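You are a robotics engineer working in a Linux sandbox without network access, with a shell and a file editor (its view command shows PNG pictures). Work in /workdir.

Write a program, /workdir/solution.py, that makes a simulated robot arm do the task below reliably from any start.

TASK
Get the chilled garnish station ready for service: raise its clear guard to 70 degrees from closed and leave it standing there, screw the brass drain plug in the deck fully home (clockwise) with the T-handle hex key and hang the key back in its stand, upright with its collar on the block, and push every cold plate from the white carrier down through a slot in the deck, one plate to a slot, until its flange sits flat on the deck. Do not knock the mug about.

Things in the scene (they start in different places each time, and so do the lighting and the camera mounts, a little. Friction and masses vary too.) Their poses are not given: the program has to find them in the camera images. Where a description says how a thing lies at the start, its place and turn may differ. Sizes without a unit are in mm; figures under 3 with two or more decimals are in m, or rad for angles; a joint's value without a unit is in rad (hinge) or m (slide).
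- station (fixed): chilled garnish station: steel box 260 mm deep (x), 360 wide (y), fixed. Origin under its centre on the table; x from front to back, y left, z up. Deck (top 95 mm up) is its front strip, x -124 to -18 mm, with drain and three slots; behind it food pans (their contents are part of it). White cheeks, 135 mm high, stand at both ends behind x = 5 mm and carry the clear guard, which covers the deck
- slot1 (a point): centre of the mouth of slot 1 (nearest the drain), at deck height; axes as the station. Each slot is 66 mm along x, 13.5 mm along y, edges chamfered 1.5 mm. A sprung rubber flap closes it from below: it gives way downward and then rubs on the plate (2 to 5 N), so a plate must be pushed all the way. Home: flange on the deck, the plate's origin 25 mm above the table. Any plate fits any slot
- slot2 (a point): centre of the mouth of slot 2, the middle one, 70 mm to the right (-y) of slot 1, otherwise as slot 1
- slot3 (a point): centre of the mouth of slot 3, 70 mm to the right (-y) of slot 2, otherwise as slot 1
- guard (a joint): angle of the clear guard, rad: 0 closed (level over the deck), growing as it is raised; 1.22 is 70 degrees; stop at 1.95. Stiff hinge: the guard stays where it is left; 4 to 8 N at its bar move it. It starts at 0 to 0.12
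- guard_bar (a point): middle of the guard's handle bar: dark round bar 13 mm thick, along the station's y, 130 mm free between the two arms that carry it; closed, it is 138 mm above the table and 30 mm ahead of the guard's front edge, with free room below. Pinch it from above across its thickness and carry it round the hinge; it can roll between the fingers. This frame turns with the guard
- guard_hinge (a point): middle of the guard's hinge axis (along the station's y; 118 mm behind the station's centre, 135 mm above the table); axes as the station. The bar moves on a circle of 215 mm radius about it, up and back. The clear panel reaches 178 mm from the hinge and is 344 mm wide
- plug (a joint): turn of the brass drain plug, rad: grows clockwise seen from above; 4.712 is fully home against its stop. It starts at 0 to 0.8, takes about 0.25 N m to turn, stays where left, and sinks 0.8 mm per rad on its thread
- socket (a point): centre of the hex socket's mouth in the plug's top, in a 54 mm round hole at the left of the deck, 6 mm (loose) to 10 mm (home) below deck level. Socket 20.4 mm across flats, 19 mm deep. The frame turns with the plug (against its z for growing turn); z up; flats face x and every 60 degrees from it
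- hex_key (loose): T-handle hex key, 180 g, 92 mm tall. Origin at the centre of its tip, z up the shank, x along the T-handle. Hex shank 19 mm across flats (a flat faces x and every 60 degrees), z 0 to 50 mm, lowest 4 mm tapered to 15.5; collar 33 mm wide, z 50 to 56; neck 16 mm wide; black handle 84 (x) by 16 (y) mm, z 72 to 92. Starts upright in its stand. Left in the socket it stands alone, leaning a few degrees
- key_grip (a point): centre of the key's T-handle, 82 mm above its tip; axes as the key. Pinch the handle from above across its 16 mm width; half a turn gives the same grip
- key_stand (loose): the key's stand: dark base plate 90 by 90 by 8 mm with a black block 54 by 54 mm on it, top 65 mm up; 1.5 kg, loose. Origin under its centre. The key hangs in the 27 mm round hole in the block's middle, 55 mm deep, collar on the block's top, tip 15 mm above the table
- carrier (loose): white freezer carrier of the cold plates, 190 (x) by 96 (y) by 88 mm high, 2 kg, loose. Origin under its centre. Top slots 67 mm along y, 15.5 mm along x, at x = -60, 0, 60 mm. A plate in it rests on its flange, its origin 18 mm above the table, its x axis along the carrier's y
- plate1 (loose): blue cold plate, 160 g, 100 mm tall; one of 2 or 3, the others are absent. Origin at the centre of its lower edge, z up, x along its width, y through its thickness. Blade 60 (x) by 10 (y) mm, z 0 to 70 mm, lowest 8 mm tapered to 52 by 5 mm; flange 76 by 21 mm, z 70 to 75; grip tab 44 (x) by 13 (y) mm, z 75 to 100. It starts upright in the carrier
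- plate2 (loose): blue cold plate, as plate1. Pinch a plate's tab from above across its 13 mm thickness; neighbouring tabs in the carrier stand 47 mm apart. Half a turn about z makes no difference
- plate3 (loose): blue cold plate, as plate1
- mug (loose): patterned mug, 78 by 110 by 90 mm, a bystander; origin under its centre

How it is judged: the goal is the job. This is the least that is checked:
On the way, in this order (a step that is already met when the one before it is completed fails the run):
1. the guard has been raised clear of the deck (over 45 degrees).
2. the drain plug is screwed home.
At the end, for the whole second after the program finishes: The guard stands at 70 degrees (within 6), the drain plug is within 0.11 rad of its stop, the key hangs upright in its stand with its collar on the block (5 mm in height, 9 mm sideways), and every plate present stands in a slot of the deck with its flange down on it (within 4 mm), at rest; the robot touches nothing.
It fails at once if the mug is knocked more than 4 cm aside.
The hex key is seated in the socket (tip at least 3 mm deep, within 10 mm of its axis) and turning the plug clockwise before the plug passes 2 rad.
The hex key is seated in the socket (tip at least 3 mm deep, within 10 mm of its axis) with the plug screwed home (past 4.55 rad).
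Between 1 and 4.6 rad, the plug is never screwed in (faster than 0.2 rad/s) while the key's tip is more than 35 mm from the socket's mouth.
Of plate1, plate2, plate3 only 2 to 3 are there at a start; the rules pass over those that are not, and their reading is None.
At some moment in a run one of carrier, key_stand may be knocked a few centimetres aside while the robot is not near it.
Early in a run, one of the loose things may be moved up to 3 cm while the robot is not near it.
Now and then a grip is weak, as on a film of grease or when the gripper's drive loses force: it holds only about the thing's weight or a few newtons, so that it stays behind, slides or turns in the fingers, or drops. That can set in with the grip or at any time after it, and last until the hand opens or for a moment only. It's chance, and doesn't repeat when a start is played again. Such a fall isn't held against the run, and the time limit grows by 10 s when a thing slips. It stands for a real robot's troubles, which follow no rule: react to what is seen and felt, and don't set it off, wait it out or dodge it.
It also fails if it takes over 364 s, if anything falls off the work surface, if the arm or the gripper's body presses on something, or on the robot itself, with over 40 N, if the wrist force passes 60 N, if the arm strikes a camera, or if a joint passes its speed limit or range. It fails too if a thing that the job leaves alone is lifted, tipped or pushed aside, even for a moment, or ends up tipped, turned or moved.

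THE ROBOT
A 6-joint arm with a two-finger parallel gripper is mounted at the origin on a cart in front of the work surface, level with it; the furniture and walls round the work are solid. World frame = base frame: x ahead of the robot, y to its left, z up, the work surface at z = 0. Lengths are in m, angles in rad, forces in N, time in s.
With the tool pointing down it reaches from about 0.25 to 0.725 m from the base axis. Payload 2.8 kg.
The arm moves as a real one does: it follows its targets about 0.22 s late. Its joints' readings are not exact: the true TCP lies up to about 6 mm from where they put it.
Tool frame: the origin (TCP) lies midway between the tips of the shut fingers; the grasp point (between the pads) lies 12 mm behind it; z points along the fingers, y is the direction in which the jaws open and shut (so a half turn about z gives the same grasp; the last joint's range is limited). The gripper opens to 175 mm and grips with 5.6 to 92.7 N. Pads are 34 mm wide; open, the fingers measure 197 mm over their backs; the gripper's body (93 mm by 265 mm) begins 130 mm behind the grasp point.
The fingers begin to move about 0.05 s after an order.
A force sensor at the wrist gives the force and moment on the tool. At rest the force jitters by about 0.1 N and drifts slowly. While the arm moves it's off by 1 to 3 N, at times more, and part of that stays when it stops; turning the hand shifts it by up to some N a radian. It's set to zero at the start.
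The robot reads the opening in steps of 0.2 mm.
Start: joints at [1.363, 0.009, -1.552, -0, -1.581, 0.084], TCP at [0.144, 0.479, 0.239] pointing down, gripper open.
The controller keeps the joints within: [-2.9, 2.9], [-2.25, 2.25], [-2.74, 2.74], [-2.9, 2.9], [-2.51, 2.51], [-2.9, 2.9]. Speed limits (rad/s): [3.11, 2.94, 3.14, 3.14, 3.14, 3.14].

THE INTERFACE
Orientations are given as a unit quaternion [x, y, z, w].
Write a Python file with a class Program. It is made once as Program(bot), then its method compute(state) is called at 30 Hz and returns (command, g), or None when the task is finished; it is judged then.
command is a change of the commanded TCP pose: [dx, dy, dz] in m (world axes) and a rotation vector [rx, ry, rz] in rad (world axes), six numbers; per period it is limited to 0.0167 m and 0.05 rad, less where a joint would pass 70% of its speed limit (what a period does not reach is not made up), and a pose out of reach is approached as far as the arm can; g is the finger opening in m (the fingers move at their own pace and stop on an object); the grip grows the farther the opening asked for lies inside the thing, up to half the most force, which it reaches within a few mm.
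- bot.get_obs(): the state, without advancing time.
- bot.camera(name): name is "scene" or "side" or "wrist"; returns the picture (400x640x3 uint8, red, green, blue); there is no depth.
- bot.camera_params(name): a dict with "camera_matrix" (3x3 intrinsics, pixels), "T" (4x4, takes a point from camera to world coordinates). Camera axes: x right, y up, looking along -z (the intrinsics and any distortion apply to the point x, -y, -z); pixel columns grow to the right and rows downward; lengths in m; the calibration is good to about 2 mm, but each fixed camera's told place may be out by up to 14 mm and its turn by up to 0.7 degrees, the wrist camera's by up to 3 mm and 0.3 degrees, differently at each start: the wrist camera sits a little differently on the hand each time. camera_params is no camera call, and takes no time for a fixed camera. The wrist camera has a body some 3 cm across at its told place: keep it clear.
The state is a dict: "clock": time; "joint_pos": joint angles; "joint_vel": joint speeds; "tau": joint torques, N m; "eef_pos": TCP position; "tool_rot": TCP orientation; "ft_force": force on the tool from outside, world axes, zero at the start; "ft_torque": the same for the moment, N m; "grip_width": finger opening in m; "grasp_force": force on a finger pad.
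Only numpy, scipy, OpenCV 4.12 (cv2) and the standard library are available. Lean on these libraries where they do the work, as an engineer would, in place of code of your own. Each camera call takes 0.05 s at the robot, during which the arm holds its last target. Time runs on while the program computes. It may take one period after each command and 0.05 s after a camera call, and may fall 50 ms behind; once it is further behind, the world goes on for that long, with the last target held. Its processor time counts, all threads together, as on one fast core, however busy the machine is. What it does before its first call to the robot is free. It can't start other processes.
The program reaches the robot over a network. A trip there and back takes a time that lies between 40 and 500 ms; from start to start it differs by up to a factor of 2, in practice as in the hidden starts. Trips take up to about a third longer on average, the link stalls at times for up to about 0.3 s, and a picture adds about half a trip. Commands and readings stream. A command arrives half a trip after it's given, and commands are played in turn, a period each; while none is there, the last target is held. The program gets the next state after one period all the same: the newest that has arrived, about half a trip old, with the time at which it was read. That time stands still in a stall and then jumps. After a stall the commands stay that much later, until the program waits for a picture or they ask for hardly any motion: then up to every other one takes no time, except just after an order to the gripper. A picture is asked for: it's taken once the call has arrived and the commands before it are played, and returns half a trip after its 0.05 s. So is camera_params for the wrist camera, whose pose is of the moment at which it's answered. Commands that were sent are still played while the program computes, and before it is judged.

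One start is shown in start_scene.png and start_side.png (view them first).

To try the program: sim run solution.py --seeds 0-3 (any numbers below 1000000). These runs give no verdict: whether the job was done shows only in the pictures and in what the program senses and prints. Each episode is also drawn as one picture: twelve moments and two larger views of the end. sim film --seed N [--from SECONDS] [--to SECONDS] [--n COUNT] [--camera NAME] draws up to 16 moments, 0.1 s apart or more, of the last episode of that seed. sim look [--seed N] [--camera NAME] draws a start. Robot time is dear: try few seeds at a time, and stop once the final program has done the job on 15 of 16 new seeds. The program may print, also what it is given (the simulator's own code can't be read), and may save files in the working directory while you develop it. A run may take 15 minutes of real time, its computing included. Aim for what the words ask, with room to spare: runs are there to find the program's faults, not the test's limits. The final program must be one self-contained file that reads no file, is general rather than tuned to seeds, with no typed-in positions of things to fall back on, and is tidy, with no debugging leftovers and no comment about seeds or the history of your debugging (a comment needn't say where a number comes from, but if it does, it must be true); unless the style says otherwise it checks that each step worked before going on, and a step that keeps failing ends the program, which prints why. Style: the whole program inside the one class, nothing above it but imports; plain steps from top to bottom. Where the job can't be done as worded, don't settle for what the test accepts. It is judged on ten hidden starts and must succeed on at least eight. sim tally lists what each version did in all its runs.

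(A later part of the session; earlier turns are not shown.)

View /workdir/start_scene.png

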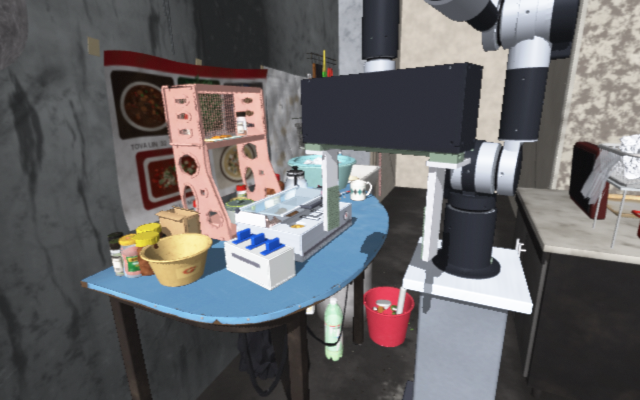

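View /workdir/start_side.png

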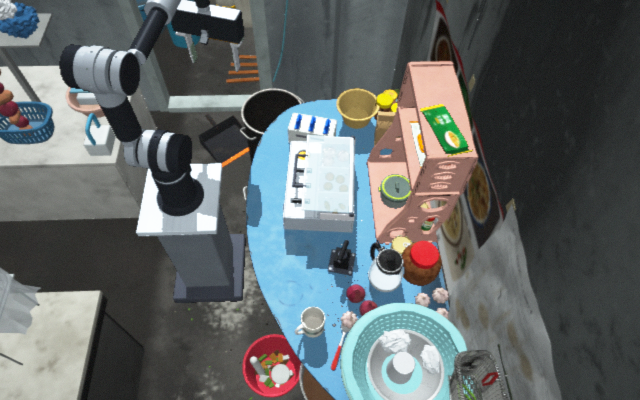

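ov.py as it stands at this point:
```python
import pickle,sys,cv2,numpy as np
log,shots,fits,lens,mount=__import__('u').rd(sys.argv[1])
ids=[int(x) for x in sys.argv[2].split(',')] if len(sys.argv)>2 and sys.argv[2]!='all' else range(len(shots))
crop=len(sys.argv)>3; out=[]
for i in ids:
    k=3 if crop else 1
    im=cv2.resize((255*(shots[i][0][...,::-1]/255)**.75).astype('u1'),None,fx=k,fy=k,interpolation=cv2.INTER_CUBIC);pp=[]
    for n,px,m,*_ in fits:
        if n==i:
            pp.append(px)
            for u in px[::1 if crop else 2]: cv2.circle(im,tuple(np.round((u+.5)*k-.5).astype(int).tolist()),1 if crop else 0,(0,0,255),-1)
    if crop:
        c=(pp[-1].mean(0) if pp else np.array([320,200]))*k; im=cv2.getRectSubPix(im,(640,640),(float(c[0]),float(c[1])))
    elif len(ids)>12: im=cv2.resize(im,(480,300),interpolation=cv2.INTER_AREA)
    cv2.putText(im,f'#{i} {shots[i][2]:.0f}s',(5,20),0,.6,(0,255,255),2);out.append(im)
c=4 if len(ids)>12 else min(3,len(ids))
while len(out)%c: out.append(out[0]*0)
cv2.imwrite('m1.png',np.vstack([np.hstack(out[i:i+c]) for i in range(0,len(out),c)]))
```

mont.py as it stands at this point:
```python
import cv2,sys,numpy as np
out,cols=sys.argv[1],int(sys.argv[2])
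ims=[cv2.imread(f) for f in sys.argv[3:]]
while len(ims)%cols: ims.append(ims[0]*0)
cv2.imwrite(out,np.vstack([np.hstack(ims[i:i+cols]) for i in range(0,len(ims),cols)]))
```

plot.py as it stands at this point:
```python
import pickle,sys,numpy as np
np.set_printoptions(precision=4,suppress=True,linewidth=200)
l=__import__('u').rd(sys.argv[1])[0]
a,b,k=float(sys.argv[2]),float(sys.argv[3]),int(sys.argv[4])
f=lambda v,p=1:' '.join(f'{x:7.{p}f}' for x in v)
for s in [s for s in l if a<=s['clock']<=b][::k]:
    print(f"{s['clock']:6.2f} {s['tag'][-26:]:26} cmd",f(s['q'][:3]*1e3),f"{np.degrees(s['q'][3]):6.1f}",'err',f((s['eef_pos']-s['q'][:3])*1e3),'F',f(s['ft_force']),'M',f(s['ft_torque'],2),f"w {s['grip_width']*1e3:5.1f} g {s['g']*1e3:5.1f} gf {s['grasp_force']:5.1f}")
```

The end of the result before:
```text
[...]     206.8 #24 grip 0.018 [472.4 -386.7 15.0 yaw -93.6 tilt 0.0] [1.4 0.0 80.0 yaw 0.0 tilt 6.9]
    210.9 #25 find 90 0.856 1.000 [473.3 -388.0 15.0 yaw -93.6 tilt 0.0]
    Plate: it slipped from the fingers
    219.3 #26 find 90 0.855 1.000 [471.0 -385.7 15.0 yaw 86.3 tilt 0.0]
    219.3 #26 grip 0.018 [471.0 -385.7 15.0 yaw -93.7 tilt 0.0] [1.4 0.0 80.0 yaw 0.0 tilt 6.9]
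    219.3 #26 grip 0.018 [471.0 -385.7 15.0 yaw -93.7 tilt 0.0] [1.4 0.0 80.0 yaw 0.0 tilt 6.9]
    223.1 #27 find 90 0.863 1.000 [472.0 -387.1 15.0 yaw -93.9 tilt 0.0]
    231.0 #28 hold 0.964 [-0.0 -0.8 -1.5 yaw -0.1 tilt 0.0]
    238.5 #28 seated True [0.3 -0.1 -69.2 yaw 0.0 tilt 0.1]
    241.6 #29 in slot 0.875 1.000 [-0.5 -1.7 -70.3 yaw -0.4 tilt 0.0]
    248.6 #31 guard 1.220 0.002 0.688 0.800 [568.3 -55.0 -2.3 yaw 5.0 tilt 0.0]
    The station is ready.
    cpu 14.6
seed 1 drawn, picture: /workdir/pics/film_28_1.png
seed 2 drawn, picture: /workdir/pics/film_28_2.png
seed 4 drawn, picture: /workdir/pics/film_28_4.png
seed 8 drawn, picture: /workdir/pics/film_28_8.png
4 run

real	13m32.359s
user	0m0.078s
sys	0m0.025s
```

```bash
cd /workdir; python3 ov.py 9632 22,23,25 c; cp m1.png a.png; python3 ov.py 9594 27,33,30 c; python3 mont.py m1.png 1 a.png m1.png; python3 plot.py 9594 186 197 9 | cut -c1-170;  python3 plot.py 9621 212.8 215 3 | cut -c1-200; sim film --seed 1 --from 168 --to 198 --n 12 --camera scene; cp pics/$(ls -t pics|head -1) b.png
```

View /workdir/m1.png

View /workdir/b.png

```text
186.03 stand_plate_up/travel/move cmd   397.8  -219.0   247.2   97.9 err     3.8     3.6     2.0 F     0.8     1.2    -1.7 M    0.05   -0.00    0.00 w  43.6 g  38.0 gf  4
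186.28 plates/stand_plate_up/move cmd   397.8  -219.0   247.2   98.0 err     1.3     2.0     2.1 F     0.3     0.8    -0.9 M    0.07    0.00   -0.00 w  43.6 g  38.0 gf  4
186.58 plates/stand_plate_up/move cmd   397.8  -219.0   247.2   98.0 err     0.1     0.7     1.6 F     1.1     1.4    -1.2 M    0.08    0.01   -0.01 w  43.6 g  38.0 gf  4
186.91 plates/stand_plate_up/move cmd   397.8  -219.0   247.2   98.0 err     0.6     1.7     1.4 F     0.6     1.8    -1.3 M    0.02    0.01   -0.01 w  43.6 g  38.0 gf  4
187.15 plates/stand_plate_up/move cmd   397.8  -219.0   247.2   98.0 err     0.1     1.6     0.8 F     0.8     1.4    -0.6 M   -0.43   -0.05   -0.01 w  43.6 g  38.0 gf  4
187.47 plates/stand_plate_up/move cmd   397.8  -219.0   247.2   98.0 err     1.1     1.9    -0.5 F     1.4     0.8    -1.6 M   -1.36   -0.18   -0.02 w  43.6 g  38.0 gf  4
187.79 plates/stand_plate_up/move cmd   408.1  -217.6   240.3   98.0 err    -8.3     0.2     5.2 F     1.0     0.1    -2.6 M   -2.10   -0.27   -0.01 w  43.6 g  38.0 gf  4
188.07 plates/stand_plate_up/move cmd   443.6  -212.6   216.4   98.0 err   -44.6    -5.8    28.3 F     1.1    -0.1    -4.7 M   -2.37   -0.29   -0.01 w  43.6 g  38.0 gf  4
188.43 stand_plate_up/insert/move cmd   457.2  -210.7   205.2   98.0 err   -50.7    -8.5    37.2 F     0.3     0.3    -3.1 M   -2.32   -0.26    0.08 w  43.6 g  38.0 gf  4
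188.72 plate_up/insert/press/wait cmd   457.2  -210.7   190.2   98.0 err   -19.2    -3.0    30.3 F     1.8     0.1    -3.6 M   -2.39   -0.32   -0.06 w  43.6 g  38.0 gf  4
189.01 tand_plate_up/insert/press cmd   457.2  -210.7   189.8   98.0 err    -2.2    -0.2    16.9 F     1.3     0.0    -3.0 M   -2.30   -0.30   -0.03 w  43.6 g  38.0 gf  4
189.30 tand_plate_up/insert/press cmd   457.2  -210.7   188.5   98.0 err    -0.1     0.2     4.3 F     1.1     0.2    -4.3 M   -2.42   -0.31   -0.01 w  43.6 g  38.0 gf  4
189.62 tand_plate_up/insert/press cmd   457.2  -210.7   187.3   98.0 err     0.1     0.0     2.9 F     0.8     0.5    -3.8 M   -2.36   -0.29   -0.01 w  43.6 g  38.0 gf  4
189.88 tand_plate_up/insert/press cmd   457.2  -210.7   186.1   98.0 err     0.1     0.0     2.8 F     1.0     0.5    -3.7 M   -2.35   -0.30   -0.02 w  43.6 g  38.0 gf  4
190.22 tand_plate_up/insert/press cmd   457.2  -210.7   185.0   98.0 err     0.1     0.0     2.5 F     0.9     0.4    -3.9 M   -2.35   -0.29   -0.01 w  43.6 g  38.0 gf  4
190.53 tand_plate_up/insert/press cmd   457.2  -210.7   183.7   98.0 err     0.1    -0.0     2.8 F     1.0     0.5    -3.8 M   -2.36   -0.30   -0.00 w  43.6 g  38.0 gf  4
190.82 tand_plate_up/insert/press cmd   457.2  -210.7   182.5   98.0 err     0.1    -0.0     2.7 F     0.7     0.6    -3.9 M   -2.36   -0.29   -0.01 w  43.6 g  38.0 gf  4
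191.11 tand_plate_up/insert/press cmd   457.2  -210.7   182.2   98.0 err     0.2    -0.1     1.7 F     0.8     0.7    -3.8 M   -2.36   -0.29   -0.00 w  43.6 g  38.0 gf  4
191.41 tand_plate_up/insert/press cmd   457.2  -210.7   182.2   98.0 err     0.2    -0.1     0.6 F     0.6     0.6    -3.6 M   -2.36   -0.29   -0.01 w  43.6 g  38.0 gf  4
191.68 stand_plate_up/insert/move cmd   457.2  -210.7   176.2   98.0 err     0.1     0.0     6.3 F     1.0     0.4    -3.7 M   -2.36   -0.30   -0.00 w  43.6 g  38.0 gf  4
192.01 stand_plate_up/insert/move cmd   457.2  -210.7   158.7   98.0 err     0.1     0.0    23.6 F     1.2     0.2    -3.5 M   -2.33   -0.30   -0.01 w  43.6 g  38.0 gf  4
192.26 stand_plate_up/insert/move cmd   457.2  -210.7   149.2   98.0 err    -0.1     0.1    27.6 F     1.4     0.3     2.3 M   -0.98   -0.14   -0.07 w  43.6 g  38.0 gf  4
192.61 late_up/insert/settle/wait cmd   457.2  -210.7   149.2   98.0 err    -0.0     0.1     8.9 F     0.9    -1.5    -2.3 M   -2.27   -0.28    0.01 w  43.6 g  38.0 gf  4
192.92 slot/release/fingers_ready cmd   457.2  -210.7   149.2   98.0 err    -0.3     0.5     0.7 F     1.3    -1.9    -2.9 M   -2.46   -0.32    0.01 w  43.6 g  58.0 gf  4
193.21 slot/release/fingers_ready cmd   457.2  -210.7   149.2   98.0 err    -0.2     0.2     0.4 F     0.7    -1.9    -2.8 M   -2.49   -0.20    0.21 w  43.6 g  58.0 gf  4
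193.53 ad_plates/finish_slot/move cmd   457.2  -210.7   171.2   98.0 err    -0.1     0.2   -21.7 F     0.9     0.2    -2.1 M   -1.93   -0.24   -0.01 w  58.0 g  58.0 gf   
193.82 ot/plate_in_slot/rise/move cmd   457.2  -210.7   202.9   98.0 err    -0.0     0.2   -53.4 F     1.0     0.4    -2.5 M   -1.97   -0.25   -0.01 w  58.0 g 120.0 gf   
194.12 late_in_slot/fingers_ready cmd   457.2  -210.7   210.0   98.0 err     1.1     0.5   -29.1 F     1.4     0.9    -1.6 M   -1.85   -0.22   -0.03 w  58.0 g 120.0 gf   
194.41 late_in_slot/fingers_ready cmd   457.2  -210.7   210.0   98.0 err     0.3     1.0    -6.2 F     1.0     0.3    -2.0 M   -1.90   -0.24   -0.01 w 113.1 g 120.0 gf   
194.72 ot/plate_in_slot/look/move cmd   455.1  -211.2   209.9   95.4 err     2.2     0.7    -0.4 F     0.9     0.1    -2.3 M   -1.93   -0.23    0.00 w 120.0 g 120.0 gf   
195.03 ot/plate_in_slot/look/move cmd   447.8  -212.8   209.6   86.5 err     9.5     2.1     1.5 F     1.6     0.7    -2.2 M   -1.93   -0.26   -0.08 w 120.0 g 120.0 gf   
195.31 ot/plate_in_slot/look/move cmd   436.5  -215.3   209.2   72.6 err    16.7     2.6     1.3 F     1.2    -0.4    -2.7 M   -1.96   -0.23    0.01 w 120.0 g 120.0 gf   
195.61 ot/plate_in_slot/look/move cmd   422.9  -218.3   208.7   55.9 err    23.3     4.5     1.8 F     1.5     0.1    -2.7 M   -1.83   -0.21   -0.02 w 120.0 g 120.0 gf   
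195.88 ot/plate_in_slot/look/move cmd   408.9  -221.5   208.2   38.7 err    27.2     5.8     2.5 F     0.2    -0.7    -2.2 M   -1.60   -0.16   -0.01 w 120.0 g 120.0 gf   
196.23 ot/plate_in_slot/look/move cmd   396.6  -224.2   207.7   23.7 err    24.7     5.4     2.1 F    -0.1    -0.2    -2.0 M   -1.24   -0.14   -0.01 w 120.0 g 120.0 gf   
196.52 ot/plate_in_slot/look/move cmd   387.8  -226.2   207.4   12.9 err    20.1     4.7     2.4 F    -1.4    -0.3    -0.2 M   -0.83   -0.08   -0.00 w 120.0 g 120.0 gf   
196.82 ot/plate_in_slot/look/move cmd   383.9  -227.0   207.2    8.2 err    11.4     2.9     2.2 F    -1.0    -0.5    -0.8 M   -0.40   -0.03   -0.00 w 120.0 g 120.0 gf   
212.81 es/take_plate/grasp/settle cmd   473.2  -389.4    95.0  -93.6 err     0.1     0.0     1.5 F     2.1     4.4    -0.6 M    0.26   -0.00    0.01 w  24.9 g  25.0 gf   0.0
212.88 ake_plate/grasp/pinch/wait cmd   473.2  -389.4    95.0  -93.6 err     0.2    -0.0     1.1 F     2.6     4.5    -0.7 M    0.27   -0.01    0.02 w  24.9 g   7.0 gf   0.0
213.02 ake_plate/grasp/pinch/wait cmd   473.2  -389.4    95.0  -93.6 err     0.2    -0.0     0.8 F     2.6     4.4    -0.4 M    0.26    0.01    0.02 w  24.9 g   7.0 gf   0.0
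213.12 ake_plate/grasp/pinch/wait cmd   473.2  -389.4    95.0  -93.6 err     0.1     0.0     0.5 F     2.5     4.6    -0.7 M    0.26    0.00    0.02 w  24.9 g   7.0 gf   0.0
213.18 ake_plate/grasp/pinch/wait cmd   473.2  -389.4    95.0  -93.6 err     0.1     0.0     0.5 F     2.2     4.4    -0.7 M    0.25    0.00    0.02 w  24.9 g   7.0 gf   0.0
213.31 ake_plate/grasp/pinch/wait cmd   473.2  -389.4    95.0  -93.6 err     0.1     0.0     0.4 F     2.5     4.7     0.3 M    0.32    0.04    0.01 w  12.8 g   7.0 gf  46.4
213.36 ake_plate/grasp/pinch/wait cmd   473.2  -389.4    95.0  -93.6 err     0.1     0.0     0.4 F     2.5     4.8     0.3 M    0.32    0.03    0.00 w  12.8 g   7.0 gf  46.4
213.50 ake_plate/grasp/pinch/wait cmd   473.2  -389.4    95.0  -93.6 err     0.1     0.0     0.4 F     2.5     5.0     0.3 M    0.31    0.03    0.01 w  12.8 g   7.0 gf  46.4
213.61 lates/take_plate/lift/move cmd   473.2  -389.4    95.2  -93.6 err     0.1     0.0     0.2 F     2.4     4.8     0.2 M    0.32    0.03    0.01 w  12.8 g   7.0 gf  46.4
213.68 lates/take_plate/lift/move cmd   473.2  -389.4    98.5  -93.6 err     0.1     0.0    -3.1 F     2.6     4.9     0.3 M    0.30    0.04    0.01 w  12.8 g   7.0 gf  46.4
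213.81 lates/take_plate/lift/move cmd   473.2  -389.4   105.6  -93.6 err     0.1     0.0   -10.1 F     2.4     4.9     0.2 M    0.32    0.03    0.01 w  12.8 g   7.0 gf  46.4
213.91 lates/take_plate/lift/move cmd   473.2  -389.4   116.0  -93.6 err     0.1     0.0   -20.6 F     2.4     4.8     0.1 M    0.31    0.04    0.01 w  12.8 g   7.0 gf  46.3
214.02 lates/take_plate/lift/move cmd   473.2  -389.4   129.3  -93.6 err     0.1     0.0   -33.8 F     2.7     4.7    -0.0 M    0.29   -0.01    0.02 w  13.0 g   7.0 gf  11.8
214.11 lates/take_plate/lift/move cmd   473.2  -389.4   144.7  -93.6 err    -0.3     0.3   -49.1 F     2.8     4.3    -2.8 M    0.27   -0.10    0.04 w  13.0 g   7.0 gf  11.3
214.22 lates/take_plate/lift/move cmd   473.2  -389.4   161.4  -93.6 err    -1.5     0.8   -61.3 F     2.5     5.0    -3.3 M    0.30   -0.05    0.03 w  13.0 g   7.0 gf  11.3
214.30 lates/take_plate/lift/move cmd   473.2  -389.4   178.6  -93.6 err    -1.3     0.5   -71.5 F     2.2     4.3    -2.8 M    0.30    0.06    0.01 w  13.0 g   7.0 gf  11.3
214.41 slot/release/fingers_ready cmd   473.2  -389.4   189.9  -93.6 err    -0.6    -0.3   -69.1 F     2.9     4.3    -0.9 M    0.26   -0.02    0.02 w   8.7 g  25.0 gf   0.0
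214.52 slot/release/fingers_ready cmd   473.2  -389.4   189.9  -93.6 err    -0.2    -1.0   -52.9 F     2.4     3.9    -0.9 M    0.28   -0.02    0.01 w   7.1 g  25.0 gf   0.0
214.60 slot/release/fingers_ready cmd   473.2  -389.4   189.9  -93.6 err     0.1    -0.9   -40.1 F     2.5     4.5    -0.2 M    0.27   -0.01    0.02 w   7.0 g  25.0 gf   0.0
214.72 slot/release/fingers_ready cmd   473.2  -389.4   189.9  -93.6 err     0.2    -0.8   -21.7 F     2.1     4.6    -0.0 M    0.27    0.02    0.01 w   8.7 g  25.0 gf   0.0
214.80 slot/release/fingers_ready cmd   473.2  -389.4   189.9  -93.6 err     0.7    -1.0   -10.3 F     2.9     4.5     0.3 M    0.23   -0.01    0.02 w  21.1 g  25.0 gf   0.0
214.89 ad_plates/finish_slot/move cmd   473.2  -389.4   196.2  -93.6 err     0.7    -0.8   -10.2 F     2.6     4.3    -0.0 M    0.24   -0.01    0.02 w  24.5 g  25.0 gf   0.0
picture: /workdir/pics/part_3_1.png
```

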